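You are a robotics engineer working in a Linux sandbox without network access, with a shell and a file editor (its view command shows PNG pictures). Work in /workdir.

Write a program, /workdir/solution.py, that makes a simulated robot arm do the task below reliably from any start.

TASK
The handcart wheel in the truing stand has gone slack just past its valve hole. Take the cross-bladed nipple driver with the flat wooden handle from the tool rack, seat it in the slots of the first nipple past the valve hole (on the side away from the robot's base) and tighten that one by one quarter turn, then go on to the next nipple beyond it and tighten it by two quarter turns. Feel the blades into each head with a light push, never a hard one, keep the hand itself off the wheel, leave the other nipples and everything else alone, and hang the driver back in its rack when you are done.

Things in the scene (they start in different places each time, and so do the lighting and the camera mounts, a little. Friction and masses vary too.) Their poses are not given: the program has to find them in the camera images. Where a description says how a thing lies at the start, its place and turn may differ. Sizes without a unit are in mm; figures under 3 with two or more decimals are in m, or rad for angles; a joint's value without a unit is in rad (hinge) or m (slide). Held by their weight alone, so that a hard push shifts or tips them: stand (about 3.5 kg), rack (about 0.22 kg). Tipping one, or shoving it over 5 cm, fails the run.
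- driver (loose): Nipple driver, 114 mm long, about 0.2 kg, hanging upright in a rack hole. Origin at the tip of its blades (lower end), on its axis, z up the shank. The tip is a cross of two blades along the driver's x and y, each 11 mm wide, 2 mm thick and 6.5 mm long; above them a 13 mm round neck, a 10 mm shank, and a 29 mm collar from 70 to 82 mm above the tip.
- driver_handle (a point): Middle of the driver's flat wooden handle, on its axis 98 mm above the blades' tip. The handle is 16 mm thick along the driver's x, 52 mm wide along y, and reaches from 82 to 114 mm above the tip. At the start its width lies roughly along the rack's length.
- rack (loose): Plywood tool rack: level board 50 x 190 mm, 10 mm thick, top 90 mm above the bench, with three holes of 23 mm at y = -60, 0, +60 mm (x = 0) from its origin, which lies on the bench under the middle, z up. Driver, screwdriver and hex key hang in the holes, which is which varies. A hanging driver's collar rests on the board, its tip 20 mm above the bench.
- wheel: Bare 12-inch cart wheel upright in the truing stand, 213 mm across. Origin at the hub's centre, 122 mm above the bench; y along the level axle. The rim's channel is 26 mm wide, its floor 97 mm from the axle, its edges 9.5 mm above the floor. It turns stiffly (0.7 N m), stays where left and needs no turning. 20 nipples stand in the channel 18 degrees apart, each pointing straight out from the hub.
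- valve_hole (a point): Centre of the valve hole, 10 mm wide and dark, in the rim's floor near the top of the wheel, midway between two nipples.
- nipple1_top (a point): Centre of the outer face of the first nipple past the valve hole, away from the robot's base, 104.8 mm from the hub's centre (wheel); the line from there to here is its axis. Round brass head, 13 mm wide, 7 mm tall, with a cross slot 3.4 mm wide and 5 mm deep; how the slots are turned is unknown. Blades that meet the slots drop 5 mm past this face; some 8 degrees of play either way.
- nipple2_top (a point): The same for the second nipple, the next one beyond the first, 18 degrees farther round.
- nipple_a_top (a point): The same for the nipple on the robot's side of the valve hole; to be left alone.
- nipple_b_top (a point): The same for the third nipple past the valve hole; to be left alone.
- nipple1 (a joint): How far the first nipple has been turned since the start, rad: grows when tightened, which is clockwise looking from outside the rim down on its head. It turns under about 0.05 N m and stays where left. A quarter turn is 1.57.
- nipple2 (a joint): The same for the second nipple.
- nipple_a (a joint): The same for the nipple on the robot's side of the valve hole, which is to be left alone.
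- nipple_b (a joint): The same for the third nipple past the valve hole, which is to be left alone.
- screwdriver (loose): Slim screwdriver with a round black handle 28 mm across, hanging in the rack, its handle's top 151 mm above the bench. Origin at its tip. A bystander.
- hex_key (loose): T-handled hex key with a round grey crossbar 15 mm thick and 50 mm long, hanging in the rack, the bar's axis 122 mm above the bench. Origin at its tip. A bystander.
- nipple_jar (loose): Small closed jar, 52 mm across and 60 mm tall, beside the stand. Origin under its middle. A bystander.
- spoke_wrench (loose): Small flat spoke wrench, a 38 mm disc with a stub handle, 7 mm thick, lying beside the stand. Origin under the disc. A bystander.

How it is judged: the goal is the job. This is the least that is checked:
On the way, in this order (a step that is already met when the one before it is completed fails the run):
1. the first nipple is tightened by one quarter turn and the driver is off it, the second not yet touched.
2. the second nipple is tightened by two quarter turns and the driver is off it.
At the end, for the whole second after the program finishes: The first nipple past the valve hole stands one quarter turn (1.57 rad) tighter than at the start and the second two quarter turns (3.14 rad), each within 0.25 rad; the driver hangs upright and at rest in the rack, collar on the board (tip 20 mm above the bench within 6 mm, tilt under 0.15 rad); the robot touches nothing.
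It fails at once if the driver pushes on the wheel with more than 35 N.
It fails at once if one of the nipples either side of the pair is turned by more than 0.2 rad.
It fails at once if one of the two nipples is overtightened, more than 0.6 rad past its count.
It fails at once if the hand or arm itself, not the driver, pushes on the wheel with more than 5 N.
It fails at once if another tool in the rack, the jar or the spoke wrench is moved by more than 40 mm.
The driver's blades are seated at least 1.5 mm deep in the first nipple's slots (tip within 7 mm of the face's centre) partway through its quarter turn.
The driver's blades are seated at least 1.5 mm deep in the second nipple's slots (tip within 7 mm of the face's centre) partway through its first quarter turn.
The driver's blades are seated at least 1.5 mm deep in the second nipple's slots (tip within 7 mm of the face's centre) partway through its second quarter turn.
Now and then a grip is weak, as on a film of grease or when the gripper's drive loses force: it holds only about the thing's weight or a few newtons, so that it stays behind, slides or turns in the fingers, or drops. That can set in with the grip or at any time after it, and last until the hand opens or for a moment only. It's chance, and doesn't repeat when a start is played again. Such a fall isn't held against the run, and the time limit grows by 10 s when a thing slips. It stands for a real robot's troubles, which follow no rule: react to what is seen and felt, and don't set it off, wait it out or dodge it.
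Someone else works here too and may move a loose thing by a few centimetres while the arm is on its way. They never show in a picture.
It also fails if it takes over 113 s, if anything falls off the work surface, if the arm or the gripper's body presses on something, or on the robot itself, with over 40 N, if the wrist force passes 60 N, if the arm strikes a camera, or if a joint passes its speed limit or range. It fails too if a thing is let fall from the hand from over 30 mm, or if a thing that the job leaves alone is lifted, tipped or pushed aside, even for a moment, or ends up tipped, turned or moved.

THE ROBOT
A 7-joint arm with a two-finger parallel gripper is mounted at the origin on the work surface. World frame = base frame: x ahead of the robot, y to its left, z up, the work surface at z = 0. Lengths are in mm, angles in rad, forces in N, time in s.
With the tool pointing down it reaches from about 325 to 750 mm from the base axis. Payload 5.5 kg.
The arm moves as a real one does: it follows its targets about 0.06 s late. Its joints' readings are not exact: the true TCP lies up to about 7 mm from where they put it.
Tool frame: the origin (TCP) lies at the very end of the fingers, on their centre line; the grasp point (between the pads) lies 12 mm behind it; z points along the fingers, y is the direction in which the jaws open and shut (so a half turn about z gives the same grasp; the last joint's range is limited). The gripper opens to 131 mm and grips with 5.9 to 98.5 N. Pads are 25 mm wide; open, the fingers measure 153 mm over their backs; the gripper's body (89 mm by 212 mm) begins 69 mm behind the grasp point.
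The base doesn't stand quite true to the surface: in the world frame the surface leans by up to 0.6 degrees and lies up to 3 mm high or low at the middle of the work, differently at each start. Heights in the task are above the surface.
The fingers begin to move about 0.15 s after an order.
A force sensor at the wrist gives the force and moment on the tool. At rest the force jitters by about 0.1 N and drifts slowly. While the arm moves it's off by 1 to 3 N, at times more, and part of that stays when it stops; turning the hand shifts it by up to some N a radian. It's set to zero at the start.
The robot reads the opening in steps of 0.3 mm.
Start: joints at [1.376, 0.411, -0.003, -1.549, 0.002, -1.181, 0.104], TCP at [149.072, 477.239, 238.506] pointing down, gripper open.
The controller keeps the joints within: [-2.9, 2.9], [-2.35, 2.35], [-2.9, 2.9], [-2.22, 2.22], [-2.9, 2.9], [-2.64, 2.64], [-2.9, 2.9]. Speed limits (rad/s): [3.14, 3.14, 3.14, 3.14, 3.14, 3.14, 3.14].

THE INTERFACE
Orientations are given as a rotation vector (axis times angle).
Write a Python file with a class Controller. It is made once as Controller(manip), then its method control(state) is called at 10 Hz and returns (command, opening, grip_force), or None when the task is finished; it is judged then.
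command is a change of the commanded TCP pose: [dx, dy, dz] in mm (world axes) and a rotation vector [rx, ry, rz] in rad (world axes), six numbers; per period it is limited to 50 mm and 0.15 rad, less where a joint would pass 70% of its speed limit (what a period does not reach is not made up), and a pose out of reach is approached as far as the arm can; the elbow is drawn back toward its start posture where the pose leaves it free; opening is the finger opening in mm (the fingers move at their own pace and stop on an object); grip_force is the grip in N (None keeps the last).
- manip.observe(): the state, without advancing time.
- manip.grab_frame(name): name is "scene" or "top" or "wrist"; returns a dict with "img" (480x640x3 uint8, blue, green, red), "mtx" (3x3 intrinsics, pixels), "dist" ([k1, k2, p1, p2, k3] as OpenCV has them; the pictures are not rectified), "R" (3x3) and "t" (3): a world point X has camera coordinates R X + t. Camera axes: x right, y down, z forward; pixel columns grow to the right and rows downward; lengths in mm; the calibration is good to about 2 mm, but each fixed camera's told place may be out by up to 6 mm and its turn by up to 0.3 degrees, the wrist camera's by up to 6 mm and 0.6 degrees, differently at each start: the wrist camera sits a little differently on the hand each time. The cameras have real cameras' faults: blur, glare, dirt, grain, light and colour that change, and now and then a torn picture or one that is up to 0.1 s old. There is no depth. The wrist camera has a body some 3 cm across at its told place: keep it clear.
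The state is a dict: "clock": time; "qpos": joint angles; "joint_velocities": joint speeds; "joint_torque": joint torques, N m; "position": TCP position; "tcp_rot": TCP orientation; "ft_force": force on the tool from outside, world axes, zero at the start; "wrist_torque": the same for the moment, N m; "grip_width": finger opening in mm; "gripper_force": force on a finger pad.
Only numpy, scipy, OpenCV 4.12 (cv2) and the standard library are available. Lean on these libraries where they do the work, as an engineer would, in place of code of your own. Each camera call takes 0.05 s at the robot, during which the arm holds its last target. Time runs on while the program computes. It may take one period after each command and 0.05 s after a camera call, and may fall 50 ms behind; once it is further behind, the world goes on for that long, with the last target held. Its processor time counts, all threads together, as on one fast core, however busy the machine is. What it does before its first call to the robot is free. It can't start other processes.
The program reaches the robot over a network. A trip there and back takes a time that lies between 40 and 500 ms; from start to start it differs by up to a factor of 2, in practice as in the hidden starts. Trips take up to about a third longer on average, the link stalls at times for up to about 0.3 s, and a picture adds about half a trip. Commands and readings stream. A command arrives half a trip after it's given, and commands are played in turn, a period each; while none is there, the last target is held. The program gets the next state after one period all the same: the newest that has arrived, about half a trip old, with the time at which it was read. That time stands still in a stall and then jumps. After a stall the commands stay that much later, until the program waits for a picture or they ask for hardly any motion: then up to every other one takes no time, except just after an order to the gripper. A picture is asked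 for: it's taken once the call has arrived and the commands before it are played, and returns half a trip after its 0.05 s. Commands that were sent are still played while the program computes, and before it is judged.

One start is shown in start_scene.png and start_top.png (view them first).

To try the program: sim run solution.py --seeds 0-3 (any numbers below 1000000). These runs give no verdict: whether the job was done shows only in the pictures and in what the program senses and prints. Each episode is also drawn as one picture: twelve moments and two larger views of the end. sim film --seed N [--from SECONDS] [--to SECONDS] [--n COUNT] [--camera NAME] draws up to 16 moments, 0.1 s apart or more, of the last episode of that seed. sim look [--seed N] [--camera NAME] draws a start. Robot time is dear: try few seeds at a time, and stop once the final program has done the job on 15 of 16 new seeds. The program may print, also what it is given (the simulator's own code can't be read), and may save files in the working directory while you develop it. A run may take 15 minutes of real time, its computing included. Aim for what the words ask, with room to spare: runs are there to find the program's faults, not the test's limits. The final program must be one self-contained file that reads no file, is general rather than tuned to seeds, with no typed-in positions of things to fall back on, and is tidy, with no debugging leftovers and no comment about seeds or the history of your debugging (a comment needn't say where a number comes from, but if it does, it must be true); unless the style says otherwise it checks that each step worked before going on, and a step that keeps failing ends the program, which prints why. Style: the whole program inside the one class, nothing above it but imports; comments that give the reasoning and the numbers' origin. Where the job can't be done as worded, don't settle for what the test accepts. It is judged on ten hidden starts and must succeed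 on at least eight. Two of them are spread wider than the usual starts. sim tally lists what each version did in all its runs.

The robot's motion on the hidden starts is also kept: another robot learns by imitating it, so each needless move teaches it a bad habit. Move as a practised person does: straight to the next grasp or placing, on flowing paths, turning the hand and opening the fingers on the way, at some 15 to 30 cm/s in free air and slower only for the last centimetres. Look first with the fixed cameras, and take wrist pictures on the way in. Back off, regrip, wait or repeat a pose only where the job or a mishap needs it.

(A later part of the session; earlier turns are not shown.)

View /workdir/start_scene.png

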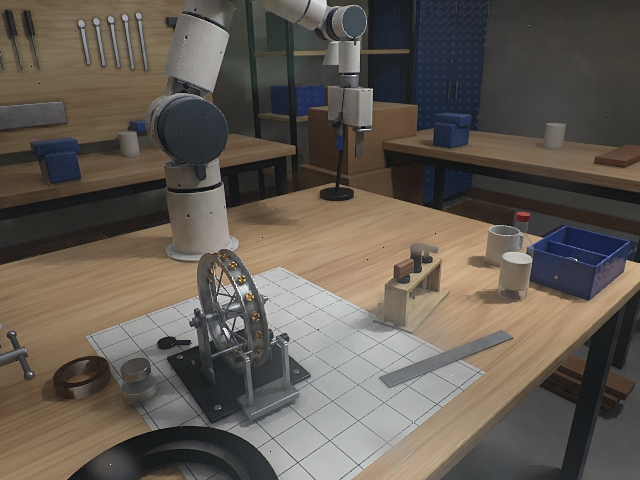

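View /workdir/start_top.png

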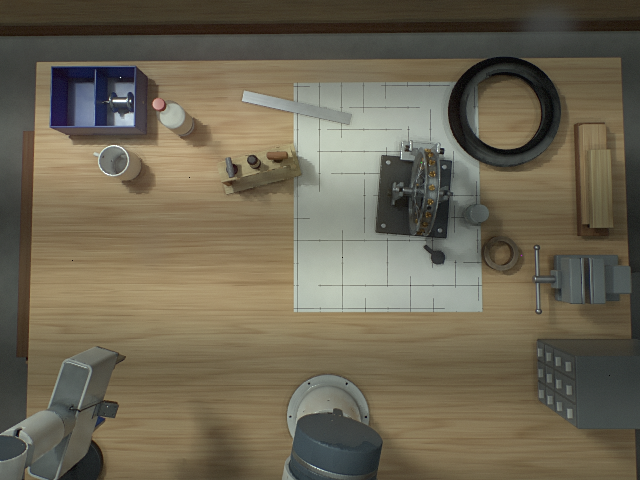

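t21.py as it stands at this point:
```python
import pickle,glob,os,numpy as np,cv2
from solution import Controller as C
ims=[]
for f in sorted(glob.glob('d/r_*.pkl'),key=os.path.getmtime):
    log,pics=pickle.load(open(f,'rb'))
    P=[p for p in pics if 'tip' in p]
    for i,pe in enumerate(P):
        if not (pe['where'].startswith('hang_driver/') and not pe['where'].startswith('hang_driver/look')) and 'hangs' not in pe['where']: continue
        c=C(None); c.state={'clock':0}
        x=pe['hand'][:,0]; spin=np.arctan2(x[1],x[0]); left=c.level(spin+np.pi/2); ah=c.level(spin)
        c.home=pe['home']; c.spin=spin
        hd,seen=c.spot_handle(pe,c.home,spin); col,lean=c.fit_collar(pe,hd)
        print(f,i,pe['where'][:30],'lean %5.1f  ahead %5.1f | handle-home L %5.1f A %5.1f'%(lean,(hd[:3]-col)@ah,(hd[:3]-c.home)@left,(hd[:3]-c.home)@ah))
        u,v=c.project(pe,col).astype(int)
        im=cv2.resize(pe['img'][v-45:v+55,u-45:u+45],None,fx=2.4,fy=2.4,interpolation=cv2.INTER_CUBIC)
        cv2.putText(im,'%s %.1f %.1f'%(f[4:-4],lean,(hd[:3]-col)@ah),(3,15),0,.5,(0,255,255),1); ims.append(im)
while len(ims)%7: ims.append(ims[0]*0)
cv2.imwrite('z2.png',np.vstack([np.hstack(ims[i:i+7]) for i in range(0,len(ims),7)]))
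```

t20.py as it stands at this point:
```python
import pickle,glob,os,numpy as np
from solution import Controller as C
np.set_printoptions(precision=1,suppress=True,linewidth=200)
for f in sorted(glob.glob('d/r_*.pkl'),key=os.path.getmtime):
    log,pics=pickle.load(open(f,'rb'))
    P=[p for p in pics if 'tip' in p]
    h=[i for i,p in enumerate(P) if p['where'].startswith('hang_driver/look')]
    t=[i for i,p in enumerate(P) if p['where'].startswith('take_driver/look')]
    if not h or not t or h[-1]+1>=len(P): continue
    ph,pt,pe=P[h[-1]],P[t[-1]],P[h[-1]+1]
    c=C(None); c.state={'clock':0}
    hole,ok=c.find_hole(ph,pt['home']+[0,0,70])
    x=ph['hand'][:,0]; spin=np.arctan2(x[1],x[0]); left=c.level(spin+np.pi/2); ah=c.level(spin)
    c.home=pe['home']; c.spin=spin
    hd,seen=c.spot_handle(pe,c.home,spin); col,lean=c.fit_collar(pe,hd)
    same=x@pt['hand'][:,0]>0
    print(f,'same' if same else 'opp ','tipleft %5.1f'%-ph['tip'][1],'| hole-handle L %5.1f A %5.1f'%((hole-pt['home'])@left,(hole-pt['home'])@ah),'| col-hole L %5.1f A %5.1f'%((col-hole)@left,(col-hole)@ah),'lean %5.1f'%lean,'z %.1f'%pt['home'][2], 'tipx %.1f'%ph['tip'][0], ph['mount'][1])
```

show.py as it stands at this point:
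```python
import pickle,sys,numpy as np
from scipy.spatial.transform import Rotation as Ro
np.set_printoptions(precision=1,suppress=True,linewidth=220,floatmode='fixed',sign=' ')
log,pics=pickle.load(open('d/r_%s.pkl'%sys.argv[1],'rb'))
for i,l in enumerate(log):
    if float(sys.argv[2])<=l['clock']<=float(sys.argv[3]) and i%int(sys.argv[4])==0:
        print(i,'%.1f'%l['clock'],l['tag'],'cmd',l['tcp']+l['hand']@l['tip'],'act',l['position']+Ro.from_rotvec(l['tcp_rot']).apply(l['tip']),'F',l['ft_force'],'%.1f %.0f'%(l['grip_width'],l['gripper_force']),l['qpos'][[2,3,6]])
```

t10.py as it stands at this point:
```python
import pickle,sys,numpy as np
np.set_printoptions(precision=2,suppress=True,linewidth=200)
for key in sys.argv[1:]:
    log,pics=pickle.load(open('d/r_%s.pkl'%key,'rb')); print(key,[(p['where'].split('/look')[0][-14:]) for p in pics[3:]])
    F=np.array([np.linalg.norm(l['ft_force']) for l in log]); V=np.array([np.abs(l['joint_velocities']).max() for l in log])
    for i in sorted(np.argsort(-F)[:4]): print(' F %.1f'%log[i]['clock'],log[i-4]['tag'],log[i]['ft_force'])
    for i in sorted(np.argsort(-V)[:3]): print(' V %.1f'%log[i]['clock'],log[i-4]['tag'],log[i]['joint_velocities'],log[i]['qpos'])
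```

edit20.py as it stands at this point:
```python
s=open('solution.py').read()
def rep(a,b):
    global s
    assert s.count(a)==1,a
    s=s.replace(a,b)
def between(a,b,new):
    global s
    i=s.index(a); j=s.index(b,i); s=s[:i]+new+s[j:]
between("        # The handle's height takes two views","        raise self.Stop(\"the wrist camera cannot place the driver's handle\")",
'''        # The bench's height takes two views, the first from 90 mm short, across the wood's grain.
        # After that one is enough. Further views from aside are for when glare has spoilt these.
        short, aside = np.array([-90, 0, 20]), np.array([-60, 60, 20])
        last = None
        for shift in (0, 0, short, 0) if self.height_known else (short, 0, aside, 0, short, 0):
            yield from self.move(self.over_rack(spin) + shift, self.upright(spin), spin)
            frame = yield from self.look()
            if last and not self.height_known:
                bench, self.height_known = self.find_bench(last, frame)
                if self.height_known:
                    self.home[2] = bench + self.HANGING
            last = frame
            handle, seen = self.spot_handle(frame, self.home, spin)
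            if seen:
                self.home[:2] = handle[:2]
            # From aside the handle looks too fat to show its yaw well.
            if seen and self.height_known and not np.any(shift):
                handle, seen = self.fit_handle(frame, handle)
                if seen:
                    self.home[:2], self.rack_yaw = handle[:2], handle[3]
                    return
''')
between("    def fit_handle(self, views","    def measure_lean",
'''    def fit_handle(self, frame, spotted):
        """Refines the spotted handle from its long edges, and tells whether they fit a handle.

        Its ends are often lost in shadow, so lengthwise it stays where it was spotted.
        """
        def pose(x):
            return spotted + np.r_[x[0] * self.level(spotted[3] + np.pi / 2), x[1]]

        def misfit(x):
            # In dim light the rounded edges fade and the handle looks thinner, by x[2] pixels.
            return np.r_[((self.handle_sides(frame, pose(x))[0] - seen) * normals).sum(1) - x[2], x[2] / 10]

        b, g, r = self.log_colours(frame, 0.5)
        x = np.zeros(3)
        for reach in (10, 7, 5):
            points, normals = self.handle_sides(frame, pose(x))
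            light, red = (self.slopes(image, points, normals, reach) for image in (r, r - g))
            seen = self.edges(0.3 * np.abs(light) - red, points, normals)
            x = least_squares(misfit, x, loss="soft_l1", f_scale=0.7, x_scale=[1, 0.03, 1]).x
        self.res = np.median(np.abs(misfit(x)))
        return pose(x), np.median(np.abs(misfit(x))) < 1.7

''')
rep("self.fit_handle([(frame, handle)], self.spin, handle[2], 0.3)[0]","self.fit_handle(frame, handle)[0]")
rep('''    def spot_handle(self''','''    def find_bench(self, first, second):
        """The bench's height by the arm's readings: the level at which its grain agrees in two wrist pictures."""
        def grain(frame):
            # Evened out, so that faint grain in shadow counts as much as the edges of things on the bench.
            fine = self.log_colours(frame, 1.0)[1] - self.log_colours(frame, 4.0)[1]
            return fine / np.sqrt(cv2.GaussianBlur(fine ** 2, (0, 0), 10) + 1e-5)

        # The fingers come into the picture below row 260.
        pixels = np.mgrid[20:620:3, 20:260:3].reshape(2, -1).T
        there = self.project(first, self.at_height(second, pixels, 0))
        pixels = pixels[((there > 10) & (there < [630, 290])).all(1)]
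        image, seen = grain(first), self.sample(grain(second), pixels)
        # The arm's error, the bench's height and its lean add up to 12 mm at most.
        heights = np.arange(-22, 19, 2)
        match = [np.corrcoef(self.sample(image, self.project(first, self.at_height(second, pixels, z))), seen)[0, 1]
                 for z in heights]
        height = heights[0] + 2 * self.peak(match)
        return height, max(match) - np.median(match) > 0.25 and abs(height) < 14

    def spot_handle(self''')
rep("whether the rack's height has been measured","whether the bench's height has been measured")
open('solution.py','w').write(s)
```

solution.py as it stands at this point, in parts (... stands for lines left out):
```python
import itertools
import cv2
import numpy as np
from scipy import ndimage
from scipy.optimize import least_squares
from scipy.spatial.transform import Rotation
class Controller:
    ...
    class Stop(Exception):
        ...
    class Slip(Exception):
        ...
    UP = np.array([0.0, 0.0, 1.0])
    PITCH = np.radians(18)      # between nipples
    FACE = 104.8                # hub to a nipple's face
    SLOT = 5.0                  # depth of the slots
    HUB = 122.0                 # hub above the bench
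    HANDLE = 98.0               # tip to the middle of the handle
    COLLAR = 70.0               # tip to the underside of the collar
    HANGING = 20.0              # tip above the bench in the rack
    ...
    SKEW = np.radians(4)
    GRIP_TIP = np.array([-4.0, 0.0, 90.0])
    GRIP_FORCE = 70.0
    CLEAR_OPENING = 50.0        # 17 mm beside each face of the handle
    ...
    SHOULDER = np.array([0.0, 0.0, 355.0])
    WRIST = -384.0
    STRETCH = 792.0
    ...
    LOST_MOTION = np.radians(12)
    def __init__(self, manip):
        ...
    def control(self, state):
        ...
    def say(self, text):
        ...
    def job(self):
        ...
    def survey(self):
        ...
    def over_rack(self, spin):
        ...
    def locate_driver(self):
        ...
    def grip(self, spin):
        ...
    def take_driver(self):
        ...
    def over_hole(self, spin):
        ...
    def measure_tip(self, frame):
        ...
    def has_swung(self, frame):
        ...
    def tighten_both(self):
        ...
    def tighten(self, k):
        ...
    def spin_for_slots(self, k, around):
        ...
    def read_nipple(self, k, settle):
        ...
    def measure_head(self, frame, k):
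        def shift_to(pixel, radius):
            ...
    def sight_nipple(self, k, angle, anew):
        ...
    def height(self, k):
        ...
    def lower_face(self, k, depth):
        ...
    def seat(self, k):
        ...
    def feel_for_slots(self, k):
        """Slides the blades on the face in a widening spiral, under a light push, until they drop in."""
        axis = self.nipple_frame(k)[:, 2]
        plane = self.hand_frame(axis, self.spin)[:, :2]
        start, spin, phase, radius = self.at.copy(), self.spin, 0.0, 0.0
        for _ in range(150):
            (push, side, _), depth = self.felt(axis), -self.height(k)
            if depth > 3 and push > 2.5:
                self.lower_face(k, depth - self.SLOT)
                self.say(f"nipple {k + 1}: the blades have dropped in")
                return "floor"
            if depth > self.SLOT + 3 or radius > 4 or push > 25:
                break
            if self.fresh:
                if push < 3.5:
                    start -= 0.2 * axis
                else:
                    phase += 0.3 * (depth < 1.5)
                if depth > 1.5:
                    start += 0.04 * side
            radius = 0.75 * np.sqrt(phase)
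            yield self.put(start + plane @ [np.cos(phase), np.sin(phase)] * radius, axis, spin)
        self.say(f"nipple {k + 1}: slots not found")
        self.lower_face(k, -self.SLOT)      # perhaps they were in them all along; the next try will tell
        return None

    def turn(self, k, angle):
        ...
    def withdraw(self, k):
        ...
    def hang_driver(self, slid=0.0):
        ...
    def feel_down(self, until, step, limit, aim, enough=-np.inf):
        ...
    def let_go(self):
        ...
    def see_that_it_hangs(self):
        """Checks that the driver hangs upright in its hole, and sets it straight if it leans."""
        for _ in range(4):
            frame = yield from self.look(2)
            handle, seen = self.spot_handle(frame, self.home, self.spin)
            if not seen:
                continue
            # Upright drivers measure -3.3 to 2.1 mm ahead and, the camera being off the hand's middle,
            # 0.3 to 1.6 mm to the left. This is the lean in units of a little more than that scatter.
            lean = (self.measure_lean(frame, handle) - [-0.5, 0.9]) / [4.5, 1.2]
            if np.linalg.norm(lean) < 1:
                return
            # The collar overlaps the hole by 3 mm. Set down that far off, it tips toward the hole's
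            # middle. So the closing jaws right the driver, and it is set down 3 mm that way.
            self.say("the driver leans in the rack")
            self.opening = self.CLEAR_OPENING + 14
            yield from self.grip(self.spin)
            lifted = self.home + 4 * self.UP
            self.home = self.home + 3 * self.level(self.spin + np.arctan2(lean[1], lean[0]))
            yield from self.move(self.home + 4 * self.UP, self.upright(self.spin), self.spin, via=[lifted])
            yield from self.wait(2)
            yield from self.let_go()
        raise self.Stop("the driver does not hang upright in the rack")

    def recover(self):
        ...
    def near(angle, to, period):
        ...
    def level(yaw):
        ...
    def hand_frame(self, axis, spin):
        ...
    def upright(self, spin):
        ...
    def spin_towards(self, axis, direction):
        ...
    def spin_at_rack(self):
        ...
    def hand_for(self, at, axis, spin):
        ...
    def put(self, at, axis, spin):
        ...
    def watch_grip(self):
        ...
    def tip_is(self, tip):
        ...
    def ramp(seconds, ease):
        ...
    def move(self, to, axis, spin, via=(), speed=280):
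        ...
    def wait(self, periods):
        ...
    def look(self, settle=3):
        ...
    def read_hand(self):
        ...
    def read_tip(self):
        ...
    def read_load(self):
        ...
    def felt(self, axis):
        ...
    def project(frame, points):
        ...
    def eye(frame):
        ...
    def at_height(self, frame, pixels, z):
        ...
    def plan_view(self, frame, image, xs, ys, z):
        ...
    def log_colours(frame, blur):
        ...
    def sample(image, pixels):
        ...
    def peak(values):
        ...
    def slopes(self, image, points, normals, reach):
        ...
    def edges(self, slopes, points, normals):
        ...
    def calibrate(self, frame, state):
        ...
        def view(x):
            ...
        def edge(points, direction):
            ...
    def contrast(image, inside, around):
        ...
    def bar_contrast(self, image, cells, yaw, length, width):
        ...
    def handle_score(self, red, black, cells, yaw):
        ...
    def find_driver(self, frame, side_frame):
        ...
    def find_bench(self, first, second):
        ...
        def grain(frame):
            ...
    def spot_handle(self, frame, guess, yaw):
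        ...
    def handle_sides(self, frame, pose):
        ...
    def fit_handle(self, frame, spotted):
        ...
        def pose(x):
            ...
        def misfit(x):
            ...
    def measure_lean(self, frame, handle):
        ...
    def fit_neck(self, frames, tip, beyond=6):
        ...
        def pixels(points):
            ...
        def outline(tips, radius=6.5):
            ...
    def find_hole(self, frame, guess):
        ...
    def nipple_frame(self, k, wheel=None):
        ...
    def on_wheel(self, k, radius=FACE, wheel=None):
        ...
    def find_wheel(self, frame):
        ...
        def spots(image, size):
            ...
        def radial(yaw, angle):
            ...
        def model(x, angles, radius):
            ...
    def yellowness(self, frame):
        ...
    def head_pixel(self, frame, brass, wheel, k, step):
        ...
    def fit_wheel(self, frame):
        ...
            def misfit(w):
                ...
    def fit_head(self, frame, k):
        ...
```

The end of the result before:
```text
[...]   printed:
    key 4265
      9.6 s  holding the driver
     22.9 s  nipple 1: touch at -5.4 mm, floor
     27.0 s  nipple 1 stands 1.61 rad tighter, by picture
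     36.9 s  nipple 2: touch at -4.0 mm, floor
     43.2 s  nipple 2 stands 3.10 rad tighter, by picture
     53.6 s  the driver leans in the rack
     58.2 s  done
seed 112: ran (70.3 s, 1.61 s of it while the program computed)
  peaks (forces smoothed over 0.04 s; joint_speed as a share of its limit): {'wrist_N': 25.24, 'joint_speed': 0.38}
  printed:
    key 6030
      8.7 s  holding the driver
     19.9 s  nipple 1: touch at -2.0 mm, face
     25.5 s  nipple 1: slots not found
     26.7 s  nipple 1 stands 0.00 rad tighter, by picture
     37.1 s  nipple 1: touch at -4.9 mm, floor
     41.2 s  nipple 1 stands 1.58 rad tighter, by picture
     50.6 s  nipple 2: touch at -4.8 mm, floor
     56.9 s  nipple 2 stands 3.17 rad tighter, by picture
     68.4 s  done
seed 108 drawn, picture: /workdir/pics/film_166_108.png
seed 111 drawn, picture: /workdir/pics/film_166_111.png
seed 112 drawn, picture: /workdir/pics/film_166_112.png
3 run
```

```bash
cd /workdir && python3 t21.py | tail -5; python3 t20.py | tail -3; python3 show.py 6030 17 27 3; python3 t10.py 6030;  python3 t10.py 665
```

View /workdir/z2.png

```text
132 17.1 tighten/seat cmd [ 561.6 -128.5  219.0] act [ 561.8 -128.8  219.9] F [ 0.4 -0.2 -1.4] 15.7 70 [-0.1 -1.5 -0.6]
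135 17.4 tighten/seat cmd [ 561.6 -128.7  218.4] act [ 561.8 -129.0  219.3] F [ 0.4 -0.2 -1.3] 15.7 70 [-0.1 -1.5 -0.6]
138 17.7 tighten/seat cmd [ 561.6 -128.8  217.8] act [ 561.8 -129.1  218.7] F [ 0.4 -0.0 -1.2] 15.7 70 [-0.1 -1.5 -0.6]
141 18.0 tighten/seat cmd [ 561.6 -129.0  217.2] act [ 561.8 -129.2  218.1] F [ 0.2 -0.2 -1.1] 15.7 70 [-0.1 -1.5 -0.6]
144 18.3 tighten/seat cmd [ 561.6 -129.2  216.6] act [ 561.8 -129.4  217.5] F [ 0.4 -0.1 -1.4] 15.7 70 [-0.1 -1.5 -0.6]
147 18.6 tighten/seat cmd [ 561.6 -129.3  216.0] act [ 561.8 -129.6  216.9] F [ 0.4 -0.4 -1.4] 15.7 70 [-0.1 -1.5 -0.6]
150 18.9 tighten/seat cmd [ 561.6 -129.5  215.4] act [ 561.8 -129.8  216.3] F [ 0.2 -0.0 -1.5] 15.7 70 [-0.1 -1.5 -0.6]
153 19.2 tighten/seat cmd [ 561.6 -129.7  214.8] act [ 561.8 -129.9  215.8] F [ 0.5 -0.3 -1.4] 15.7 70 [-0.1 -1.5 -0.6]
156 19.5 tighten/seat cmd [ 561.6 -129.9  214.2] act [ 561.8 -130.1  215.1] F [ 0.5 -0.4 -1.5] 15.7 70 [-0.1 -1.5 -0.6]
159 19.8 tighten/seat cmd [ 561.6 -130.0  213.6] act [ 561.9 -130.2  214.5] F [ 0.6  0.1 -1.0] 15.7 70 [-0.1 -1.5 -0.6]
162 20.1 tighten/feel_for_slots cmd [ 562.2 -130.1  213.5] act [ 562.1 -130.4  214.3] F [-1.7  2.0  5.5] 15.7 70 [-0.1 -1.5 -0.6]
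165 20.4 tighten/feel_for_slots cmd [ 562.1 -130.8  213.6] act [ 562.2 -130.4  214.2] F [-3.0  2.8  9.1] 15.7 70 [-0.1 -1.5 -0.6]
168 20.7 tighten/feel_for_slots cmd [ 561.3 -131.2  213.4] act [ 562.4 -130.6  214.1] F [-4.1  4.0 11.4] 15.7 70 [-0.1 -1.5 -0.6]
171 21.0 tighten/feel_for_slots cmd [ 560.4 -130.5  213.2] act [ 562.3 -130.7  214.2] F [-3.8  4.5  9.1] 15.7 70 [-0.1 -1.5 -0.6]
174 21.3 tighten/feel_for_slots cmd [ 560.4 -129.3  213.1] act [ 562.0 -130.6  214.2] F [-1.4  3.6  8.3] 15.7 70 [-0.1 -1.5 -0.6]
177 21.6 tighten/feel_for_slots cmd [ 561.5 -128.4  213.2] act [ 561.9 -130.6  214.2] F [-0.2  3.5  7.5] 15.7 70 [-0.1 -1.5 -0.6]
180 21.9 tighten/feel_for_slots cmd [ 562.9 -128.7  213.6] act [ 562.0 -130.5  214.2] F [-1.0  3.2  7.7] 15.7 70 [-0.1 -1.5 -0.6]
183 22.2 tighten/feel_for_slots cmd [ 563.5 -130.3  213.8] act [ 562.1 -130.3  214.2] F [-2.1  1.6  8.2] 15.7 70 [-0.1 -1.5 -0.5]
186 22.5 tighten/feel_for_slots cmd [ 562.7 -131.8  213.8] act [ 562.3 -130.3  214.4] F [-1.7  1.1  1.7] 15.7 70 [-0.0 -1.5 -0.5]
189 22.8 tighten/feel_for_slots cmd [ 561.6 -132.2  213.4] act [ 563.2 -130.7  214.5] F [-4.2  6.8  5.1] 15.7 70 [-0.0 -1.5 -0.6]
192 23.1 tighten/feel_for_slots cmd [ 559.8 -131.4  213.0] act [ 563.1 -131.0  214.5] F [-4.3  8.2  5.8] 15.7 70 [-0.0 -1.5 -0.6]
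195 23.4 tighten/feel_for_slots cmd [ 559.4 -129.4  212.7] act [ 562.9 -131.1  214.3] F [-3.7  9.2 12.1] 15.7 70 [-0.0 -1.5 -0.6]
198 23.7 tighten/feel_for_slots cmd [ 560.7 -127.8  212.8] act [ 562.9 -131.1  214.1] F [-4.4  9.7 19.1] 15.7 70 [-0.0 -1.5 -0.6]
201 24.0 tighten/feel_for_slots cmd [ 562.9 -127.8  213.3] act [ 562.9 -130.5  214.0] F [-3.8  5.2 17.1] 15.7 70 [-0.0 -1.5 -0.6]
204 24.3 tighten/feel_for_slots cmd [ 564.3 -129.6  213.7] act [ 563.0 -130.3  214.1] F [-4.3  4.7 15.7] 15.7 70 [-0.0 -1.5 -0.5]
207 24.6 tighten/feel_for_slots cmd [ 563.7 -131.9  213.8] act [ 563.5 -129.8  214.5] F [-4.7  2.0  5.4] 15.7 70 [-0.0 -1.5 -0.5]
210 24.9 tighten/feel_for_slots cmd [ 561.5 -132.9  213.4] act [ 563.7 -130.5  214.4] F [-6.6  6.8  8.8] 15.7 70 [-0.0 -1.5 -0.6]
213 25.2 tighten/feel_for_slots cmd [ 559.3 -131.8  212.9] act [ 563.8 -131.1  214.5] F [-6.2  9.9 10.2] 15.7 70 [-0.0 -1.5 -0.6]
216 25.5 tighten/withdraw/move cmd [ 558.6 -130.1  213.0] act [ 563.7 -131.2  214.1] F [-6.7 11.7 22.0] 15.7 70 [-0.0 -1.5 -0.6]
219 25.8 tighten/withdraw/move cmd [ 556.7 -129.3  222.1] act [ 563.4 -130.6  214.1] F [-4.1  8.0 19.8] 15.7 70 [-0.0 -1.5 -0.6]
222 26.1 tighten/withdraw/move cmd [ 549.7 -131.2  235.4] act [ 561.2 -130.7  214.7] F [ 5.3  2.0 -1.6] 15.7 70 [-0.0 -1.5 -0.6]
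225 26.4 tighten/withdraw/move cmd [ 545.6 -133.9  237.0] act [ 553.4 -130.5  229.5] F [ 1.1  0.3 -1.5] 15.7 70 [-0.0 -1.5 -0.6]
228 26.7 tighten/sight_nipple/move cmd [ 545.7 -134.0  237.0] act [ 549.3 -133.2  238.7] F [ 0.7  0.0 -1.4] 15.7 70 [-0.1 -1.5 -0.6]
6030 ['/locate_driver', '/locate_driver', 'take_driver', 'look', 'le/read_nipple', 'en/read_nipple', 'le/read_nipple', 'en/read_nipple', 'le/read_nipple', 'en/read_nipple', 'hang_driver', '_that_it_hangs']
 F 23.6 tighten/feel_for_slots [-5.04 10.36 20.25]
 F 25.5 tighten/feel_for_slots [-6.68 11.73 21.98]
 F 25.6 tighten/feel_for_slots [-5.54 11.3  20.95]
 F 25.7 tighten/feel_for_slots [-4.57  9.85 20.  ]
 V 28.5 tighten/sight_nipple/move [-0.11 -0.03  0.14 -0.04 -0.05  0.01 -1.18] [-0.13  0.27  0.07 -1.54 -0.1  -1.13 -1.44]
 V 28.6 tighten/sight_nipple/move [-0.11 -0.02  0.13 -0.04 -0.04  0.01 -1.19] [-0.14  0.27  0.08 -1.54 -0.11 -1.13 -1.56]
 V 28.8 tighten/sight_nipple/move [-0.1  -0.02  0.12 -0.04 -0.04  0.01 -1.2 ] [-0.15  0.27  0.09 -1.54 -0.11 -1.13 -1.69]
665 ['/locate_driver', '/locate_driver', 'take_driver', 'look', 'le/read_nipple', 'en/read_nipple', 'le/read_nipple', 'en/read_nipple', 'hang_driver', '_that_it_hangs']
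 F 41.0 tighten/turn [ 0.32  1.25 20.08]
 F 41.1 tighten/turn [ 1.7   0.6  20.96]
 F 41.2 tighten/turn [ 2.11  0.49 20.48]
 F 41.3 tighten/turn [ 2.46 -0.09 18.85]
 V 28.5 tighten/sight_nipple/move [-0.15  0.37  0.57  0.73 -0.42 -0.66 -1.23] [-0.22  0.69  0.36 -0.79 -0.24 -1.66 -1.29]
 V 28.6 tighten/sight_nipple/move [-0.11  0.42  0.63  0.83 -0.5  -0.73 -1.26] [-0.23  0.72  0.42 -0.72 -0.28 -1.72 -1.4 ]
 V 28.7 tighten/sight_nipple/move [-0.06  0.5   0.79  1.06 -0.73 -0.88 -1.32] [-0.24  0.77  0.49 -0.62 -0.34 -1.81 -1.54]
Traceback (most recent call last):
  File "/workdir/t21.py", line 12, in <module>
    hd,seen=c.spot_handle(pe,c.home,spin); col,lean=c.fit_collar(pe,hd)
                                                    ^^^^^^^^^^^^
AttributeError: 'Controller' object has no attribute 'fit_collar'
Traceback (most recent call last):
  File "/workdir/t20.py", line 15, in <module>
    hd,seen=c.spot_handle(pe,c.home,spin); col,lean=c.fit_collar(pe,hd)
                                                    ^^^^^^^^^^^^
AttributeError: 'Controller' object has no attribute 'fit_collar'
```

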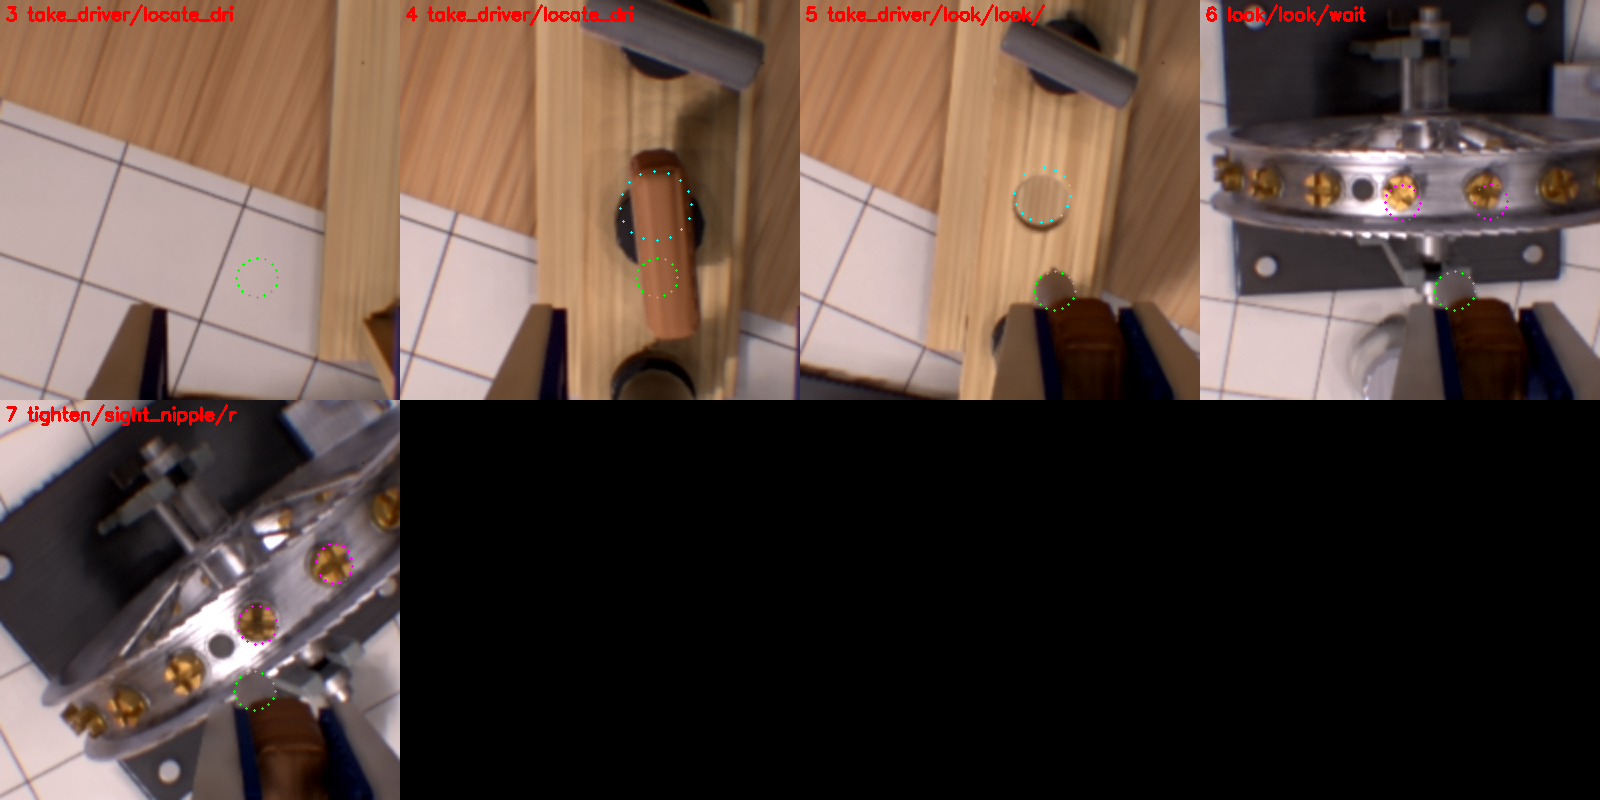

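```bash
cd /workdir && sed -i 's/col,lean=c.fit_collar(pe,hd)/l=c.measure_lean(pe,hd); lean=l[1]; col=hd[:3]-l[0]*ah-l[1]*left-[0,0,20]/' t21.py t20.py && python3 t21.py | tail -5; python3 t20.py | tail -3; cat > t26.py <<'E'
import pickle,glob,os,numpy as np
from solution import Controller as C
for f in sorted(glob.glob('d/r_*.pkl'),key=os.path.getmtime):
    log,pics=pickle.load(open(f,'rb'))
    L=[l for l in log if l['tag'].endswith('feel_for_slots')]
    if not L: continue
    print(f,len(L)); s=''
    for l in L[:60:2]:
        c=C(None); c.state=l; c.zero=l['zero']; c.tip=l['tip']; c.wheel=l['wheel']
        p,side,t=c.felt(l['axis']); s+=' %.0f/%.1f'%(p,np.linalg.norm(side))
    print(s)
E
python3 t26.py
```

View /workdir/z2.png

```text
d/r_7590.pkl 10 hang_driver/see_that_it_hangs/ lean   0.9  ahead  -3.2 | handle-home L  -0.1 A  -2.2
d/r_665.pkl 9 hang_driver/see_that_it_hangs/ lean   1.2  ahead  -1.8 | handle-home L  -0.8 A  -0.8
d/r_4265.pkl 10 hang_driver/see_that_it_hangs/ lean   1.4  ahead   3.6 | handle-home L   1.5 A   5.1
d/r_4265.pkl 11 hang_driver/see_that_it_hangs/ lean   1.5  ahead   1.4 | handle-home L   0.8 A   3.1
d/r_6030.pkl 11 hang_driver/see_that_it_hangs/ lean   1.0  ahead   2.4 | handle-home L  -1.0 A   4.0
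d/r_665.pkl opp  tipleft  -0.0 | hole-handle L   1.2 A   3.3 | col-hole L  -2.1 A   1.0 lean   1.2 z 17.8 tipx -6.5 [  69.3  -16.3 -183.4]
d/r_4265.pkl opp  tipleft   0.5 | hole-handle L  -1.1 A   4.1 | col-hole L   0.1 A   1.5 lean   1.4 z 15.6 tipx -7.2 [  66.9  -17.9 -179.3]
d/r_6030.pkl opp  tipleft   0.4 | hole-handle L   1.3 A   5.6 | col-hole L  -2.0 A   1.6 lean   1.0 z 12.7 tipx -8.5 [  64.4  -20.2 -178.9]
d/r_2805.pkl 25
 3/0.3 -0/0.7 -0/0.8 0/0.6 0/1.1 0/1.2 -0/1.2 0/1.0 0/0.9 0/0.6 0/0.4 -0/0.2 2/0.2
d/r_6842.pkl 26
 2/0.2 0/0.1 -0/0.0 -0/0.0 -0/0.0 0/0.0 -0/0.0 0/0.1 -0/0.0 -0/0.1 -0/0.1 -0/0.2 1/0.3
d/r_420.pkl 22
 3/0.5 -1/1.0 0/1.2 0/1.8 0/1.5 0/1.5 0/1.6 0/2.1 0/1.5 0/1.5 1/1.7
d/r_6030.pkl 56
 2/0.5 7/1.5 10/2.2 12/2.8 14/3.8 14/4.5 11/3.6 10/3.0 9/3.3 9/3.0 10/2.4 10/1.6 9/1.3 4/2.0 5/5.5 9/7.8 9/8.4 11/8.3 20/8.5 22/8.2 20/5.1 19/3.8 18/3.4 10/3.3 11/5.1 12/7.7 14/9.5 14/9.9
```

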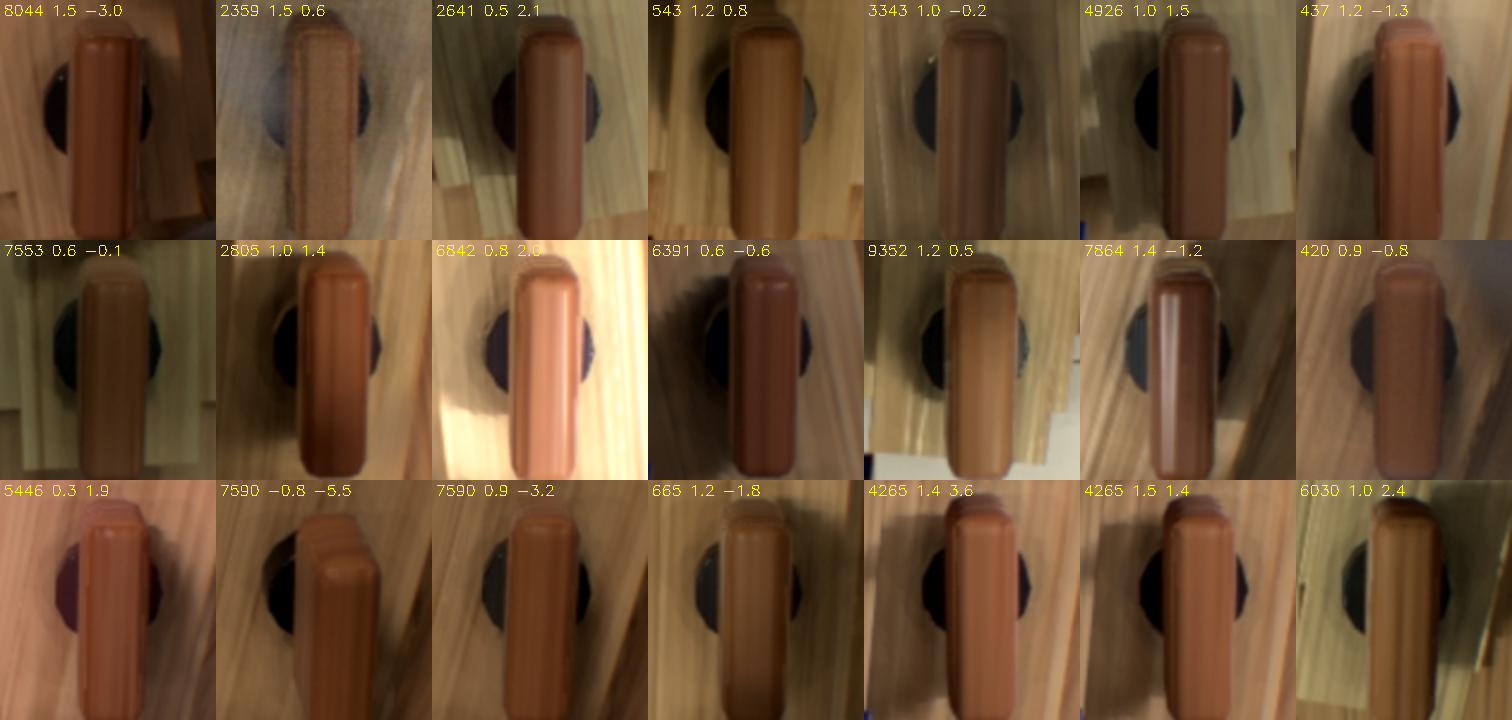

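```bash
cd /workdir && cat > edit22.py <<'E'
exec(open('edit20.py').read().split('between("        # The handle')[0])
rep("measure -3.3 to 2.1 mm ahead","measure -3.3 to 3.6 mm ahead")
rep("- [-0.5, 0.9]) / [4.5, 1.2]","- [0, 1]) / [6, 1.25]")
rep('''            if depth > self.SLOT + 3 or radius > 4''','''            # Friction on the face is about a third of the push. Much more comes from the slots' walls.
            if depth < 1.5 and np.linalg.norm(side) > max(4.5, 0.7 * push):
                self.lower_face(k, depth - self.SLOT)
                self.say(f"nipple {k + 1}: the blades seem to be in already")
                yield from self.move(start, axis, spin)
                yield from self.wait(4)
                return "unsure"
            if depth > self.SLOT + 3 or radius > 4''')
open('solution.py','w').write(s)
E
python3 edit22.py; cat > low.txt <<'E'
    def fit_wheel(s,f):
        r=super().fit_wheel(f); s.lower=True; return r
    def seat(s,k):
        r=yield from super().seat(k)
        if k==0 and s.lower and r in('floor','unsure'):
            s.lower=False; s.lower_face(k,s.SLOT); print('forced face'); return 'face'
        return r
E
python3 mkdev.py low.txt; sim run dev.py --seeds 112,104
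```

```text
seed 112: ran (58.45 s, 1.4 s of it while the program computed)
  peaks (forces smoothed over 0.04 s; joint_speed as a share of its limit): {'wrist_N': 18.0, 'joint_speed': 0.39}
  printed:
    key 6030
      8.8 s  holding the driver
     20.1 s  nipple 1: touch at -2.0 mm, face
     22.9 s  nipple 1: the blades seem to be in already
     27.8 s  nipple 1 stands 1.56 rad tighter, by picture
     38.8 s  nipple 2: touch at -5.0 mm, floor
     45.1 s  nipple 2 stands 3.17 rad tighter, by picture
     56.5 s  done
seed 104: ran (67.28 s, 1.64 s of it while the program computed)
  peaks (forces smoothed over 0.04 s; joint_speed as a share of its limit): {'wrist_N': 27.13, 'joint_speed': 0.47}
  printed:
    key 5365
      8.0 s  holding the driver
     21.0 s  nipple 1: touch at -7.2 mm, floor
    forced face
     22.7 s  nipple 1: slots not found
     24.4 s  nipple 1 stands 0.00 rad tighter, by feel alone
     34.4 s  nipple 1: touch at -5.0 mm, floor
     38.5 s  nipple 1 stands 1.59 rad tighter, by picture
     49.0 s  nipple 2: touch at -5.2 mm, floor
     55.3 s  nipple 2 stands 3.16 rad tighter, by picture
     65.5 s  done
seed 104 drawn, picture: /workdir/pics/film_168_104.png
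seed 112 drawn, picture: /workdir/pics/film_168_112.png
2 run
```

```bash
cd /workdir && python3 t26.py | tail -4; python3 show.py 5365 20.3 23.2 2
```

```text
d/r_6030.pkl 28
 2/0.5 8/1.5 11/2.2 12/2.8 14/3.5 15/4.3 11/3.3 10/2.7 9/3.0 9/2.8 10/2.1 10/1.2 9/1.3 3/2.0
d/r_5365.pkl 17
 3/0.3 8/0.9 10/1.1 14/2.1 15/2.4 16/3.1 16/3.7 18/3.5 24/3.7
176 20.4 tighten/seat/seat cmd [ 624.2 -129.3  216.8] act [ 623.5 -129.7  217.7] F [ 0.7  0.9 -2.1] 15.7 70 [ 0.1 -1.3 -1.1]
178 20.6 tighten/seat/seat cmd [ 624.2 -129.3  216.4] act [ 623.6 -129.7  217.5] F [ 0.4  0.3 -2.4] 15.7 70 [ 0.1 -1.3 -1.1]
180 20.8 tighten/seat/seat cmd [ 624.3 -129.3  216.0] act [ 623.7 -129.7  217.2] F [ 0.3  0.3 -2.0] 15.7 70 [ 0.1 -1.3 -1.1]
182 21.0 tighten/feel_for_slots cmd [ 624.4 -129.3  215.6] act [ 623.8 -129.6  216.2] F [-0.5  0.4  1.1] 15.7 70 [ 0.1 -1.3 -1.1]
184 21.2 tighten/feel_for_slots cmd [ 624.9 -129.0  215.7] act [ 623.9 -129.6  216.1] F [-1.9  0.7  5.5] 15.7 70 [ 0.1 -1.3 -1.1]
186 21.2 tighten/feel_for_slots cmd [ 625.1 -129.2  215.7] act [ 624.0 -129.6  216.0] F [-2.4  1.0  7.1] 15.7 70 [ 0.1 -1.3 -1.1]
188 21.6 tighten/feel_for_slots cmd [ 625.2 -129.7  215.8] act [ 624.2 -129.6  215.9] F [-4.2  1.9 11.6] 15.7 70 [ 0.1 -1.3 -1.1]
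190 21.8 tighten/feel_for_slots cmd [ 624.9 -130.2  215.8] act [ 624.2 -129.7  215.9] F [-4.6  1.9 12.5] 15.7 70 [ 0.1 -1.3 -1.1]
192 22.0 tighten/feel_for_slots cmd [ 624.3 -130.5  215.7] act [ 624.2 -129.9  215.9] F [-4.5  3.1 13.1] 15.7 70 [ 0.1 -1.3 -1.1]
194 22.2 tighten/feel_for_slots cmd [ 623.5 -130.3  215.5] act [ 624.2 -130.0  215.9] F [-4.8  3.7 13.3] 15.7 70 [ 0.1 -1.3 -1.1]
196 22.4 tighten/feel_for_slots cmd [ 623.0 -129.7  215.4] act [ 624.2 -130.1  215.8] F [-4.4  4.0 14.9] 15.7 70 [ 0.1 -1.3 -1.1]
198 22.6 tighten/feel_for_slots cmd [ 622.9 -128.8  215.3] act [ 624.2 -130.1  215.6] F [-5.2  4.6 20.9] 15.7 70 [ 0.1 -1.3 -1.1]
200 22.8 tighten/withdraw/move cmd [ 622.5 -128.7  217.6] act [ 624.2 -130.2  215.5] F [-5.9  4.9 25.3] 15.7 70 [ 0.1 -1.3 -1.1]
202 23.0 tighten/withdraw/move cmd [ 621.1 -128.3  225.8] act [ 624.2 -130.2  215.5] F [-5.9  5.2 26.2] 15.7 70 [ 0.1 -1.3 -1.1]
204 23.2 tighten/withdraw/move cmd [ 617.5 -131.0  237.1] act [ 623.1 -129.8  215.8] F [ 3.0  1.8  8.9] 15.7 70 [ 0.1 -1.3 -1.1]
```

```bash
cd /workdir && cat > edit23.py <<'E'
exec(open('edit20.py').read().split('between("        # The handle')[0])
rep('''                    phase += 0.3 * (depth < 1.5)
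''','''                    phase += 0.3 * (depth < 1.5)
                    start += 0.1 * axis * (push > 9)
''')
open('solution.py','w').write(s)
E
python3 edit23.py; python3 mkdev.py low.txt; sim run dev.py --seeds 104; cp solution.py v7.py; sim run solution.py --seeds 120-127
```

```text
seed 104: ran (59.56 s, 1.4 s of it while the program computed)
  peaks (forces smoothed over 0.04 s; joint_speed as a share of its limit): {'wrist_N': 22.44, 'joint_speed': 0.47}
  printed:
    key 5365
      7.9 s  holding the driver
     20.7 s  nipple 1: touch at -7.1 mm, floor
    forced face
     24.5 s  nipple 1: the blades seem to be in already
     29.4 s  nipple 1 stands 1.54 rad tighter, by picture
     40.4 s  nipple 2: touch at -5.8 mm, floor
     46.7 s  nipple 2 stands 3.16 rad tighter, by picture
     57.7 s  done
seed 104 drawn, picture: /workdir/pics/film_169_104.png
1 run
seed 120: ran (14.84 s, 0.53 s of it while the program computed)
  peaks (forces smoothed over 0.04 s; joint_speed as a share of its limit): {'wrist_N': 3.8, 'joint_speed': 0.21}
  printed:
      8.9 s  holding the driver
    Stopped: the wrist camera cannot place the nipples
seed 121: ran (51.92 s, 0.79 s of it while the program computed)
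  peaks (forces smoothed over 0.04 s; joint_speed as a share of its limit): {'wrist_N': 17.06, 'joint_speed': 0.35}
  printed:
      8.8 s  holding the driver
     20.0 s  nipple 1: touch at -2.5 mm, floor
     24.1 s  nipple 1 stands 1.56 rad tighter, by picture
     33.5 s  nipple 2: touch at -5.7 mm, floor
     39.9 s  nipple 2 stands 3.12 rad tighter, by picture
     50.2 s  done
seed 122: ran (54.45 s, 0.88 s of it while the program computed)
  peaks (forces smoothed over 0.04 s; joint_speed as a share of its limit): {'wrist_N': 13.92, 'joint_speed': 0.39}
  printed:
      8.8 s  holding the driver
     20.8 s  nipple 1: touch at -3.7 mm, unsure
     24.8 s  nipple 1 stands 1.53 rad tighter, by picture
     35.1 s  nipple 2: touch at -5.3 mm, floor
     41.5 s  nipple 2 stands 3.10 rad tighter, by picture
     52.6 s  done
seed 123: ran (86.4 s, 1.14 s of it while the program computed)
  peaks (forces smoothed over 0.04 s; joint_speed as a share of its limit): {'wrist_N': 12.16, 'joint_speed': 0.4}
  printed:
     13.5 s  holding the driver
     26.0 s  nipple 1: touch at -3.5 mm, floor
     27.2 s  nipple 1 does not follow the blades
     28.4 s  nipple 1 stands -0.01 rad tighter, by picture
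     37.8 s  nipple 1: touch at -4.9 mm, floor
     39.0 s  nipple 1 does not follow the blades
     40.2 s  nipple 1 stands 0.00 rad tighter, by picture
     50.8 s  nipple 1: touch at -5.1 mm, floor
     54.8 s  nipple 1 stands 1.59 rad tighter, by picture
     60.9 s  nipple 2: touch at 0.2 mm, face
     63.4 s  nipple 2: the blades have dropped in
     69.6 s  the driver has shifted in the fingers
     69.6 s  nipple 2 stands 3.19 rad tighter, by picture
     80.7 s  the driver leans in the rack
     84.7 s  done
seed 124: ran (71.88 s, 0.98 s of it while the program computed)
  peaks (forces smoothed over 0.04 s; joint_speed as a share of its limit): {'wrist_N': 17.88, 'joint_speed': 0.5}
  printed:
      8.6 s  holding the driver
     18.9 s  nipple 1: touch at -1.6 mm, face
     26.4 s  nipple 1: the blades have dropped in
     27.7 s  nipple 1 does not follow the blades
     28.9 s  nipple 1 stands 0.79 rad tighter, by picture
     41.8 s  nipple 1: touch at -6.6 mm, floor
     44.8 s  nipple 1 stands 1.53 rad tighter, by picture
     53.6 s  nipple 2: touch at -2.7 mm, unsure
     59.9 s  nipple 2 stands 3.12 rad tighter, by picture
     70.1 s  done
seed 125: ran (54.93 s, 0.88 s of it while the program computed)
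  peaks (forces smoothed over 0.04 s; joint_speed as a share of its limit): {'wrist_N': 17.76, 'joint_speed': 0.53}
  printed:
      9.3 s  holding the driver
     21.6 s  nipple 1: touch at -5.8 mm, floor
     25.6 s  nipple 1 stands 1.56 rad tighter, by picture
     36.6 s  nipple 2: touch at -5.5 mm, floor
     42.9 s  nipple 2 stands 3.12 rad tighter, by picture
     53.1 s  done
seed 126: ran (50.74 s, 0.86 s of it while the program computed)
  peaks (forces smoothed over 0.04 s; joint_speed as a share of its limit): {'wrist_N': 10.96, 'joint_speed': 0.32}
  printed:
      8.7 s  holding the driver
     20.0 s  nipple 1: touch at -2.3 mm, unsure
     24.1 s  nipple 1 stands 1.52 rad tighter, by picture
     32.9 s  nipple 2: touch at -5.6 mm, floor
     39.1 s  nipple 2 stands 3.14 rad tighter, by picture
     49.1 s  done
seed 127: ran (53.54 s, 0.81 s of it while the program computed)
  peaks (forces smoothed over 0.04 s; joint_speed as a share of its limit): {'wrist_N': 15.77, 'joint_speed': 0.37}
  printed:
      8.9 s  holding the driver
     22.0 s  nipple 1: touch at -5.7 mm, unsure
     26.1 s  nipple 1 stands 1.53 rad tighter, by picture
     35.2 s  nipple 2: touch at -5.3 mm, floor
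     41.5 s  nipple 2 stands 3.11 rad tighter, by picture
     51.7 s  done
seed 120 drawn, picture: /workdir/pics/film_177_120.png
seed 121 drawn, picture: /workdir/pics/film_177_121.png
seed 122 drawn, picture: /workdir/pics/film_177_122.png
seed 123 drawn, picture: /workdir/pics/film_177_123.png
seed 124 drawn, picture: /workdir/pics/film_177_124.png
seed 125 drawn, picture: /workdir/pics/film_177_125.png
seed 126 drawn, picture: /workdir/pics/film_177_126.png
seed 127 drawn, picture: /workdir/pics/film_177_127.png
8 run
```

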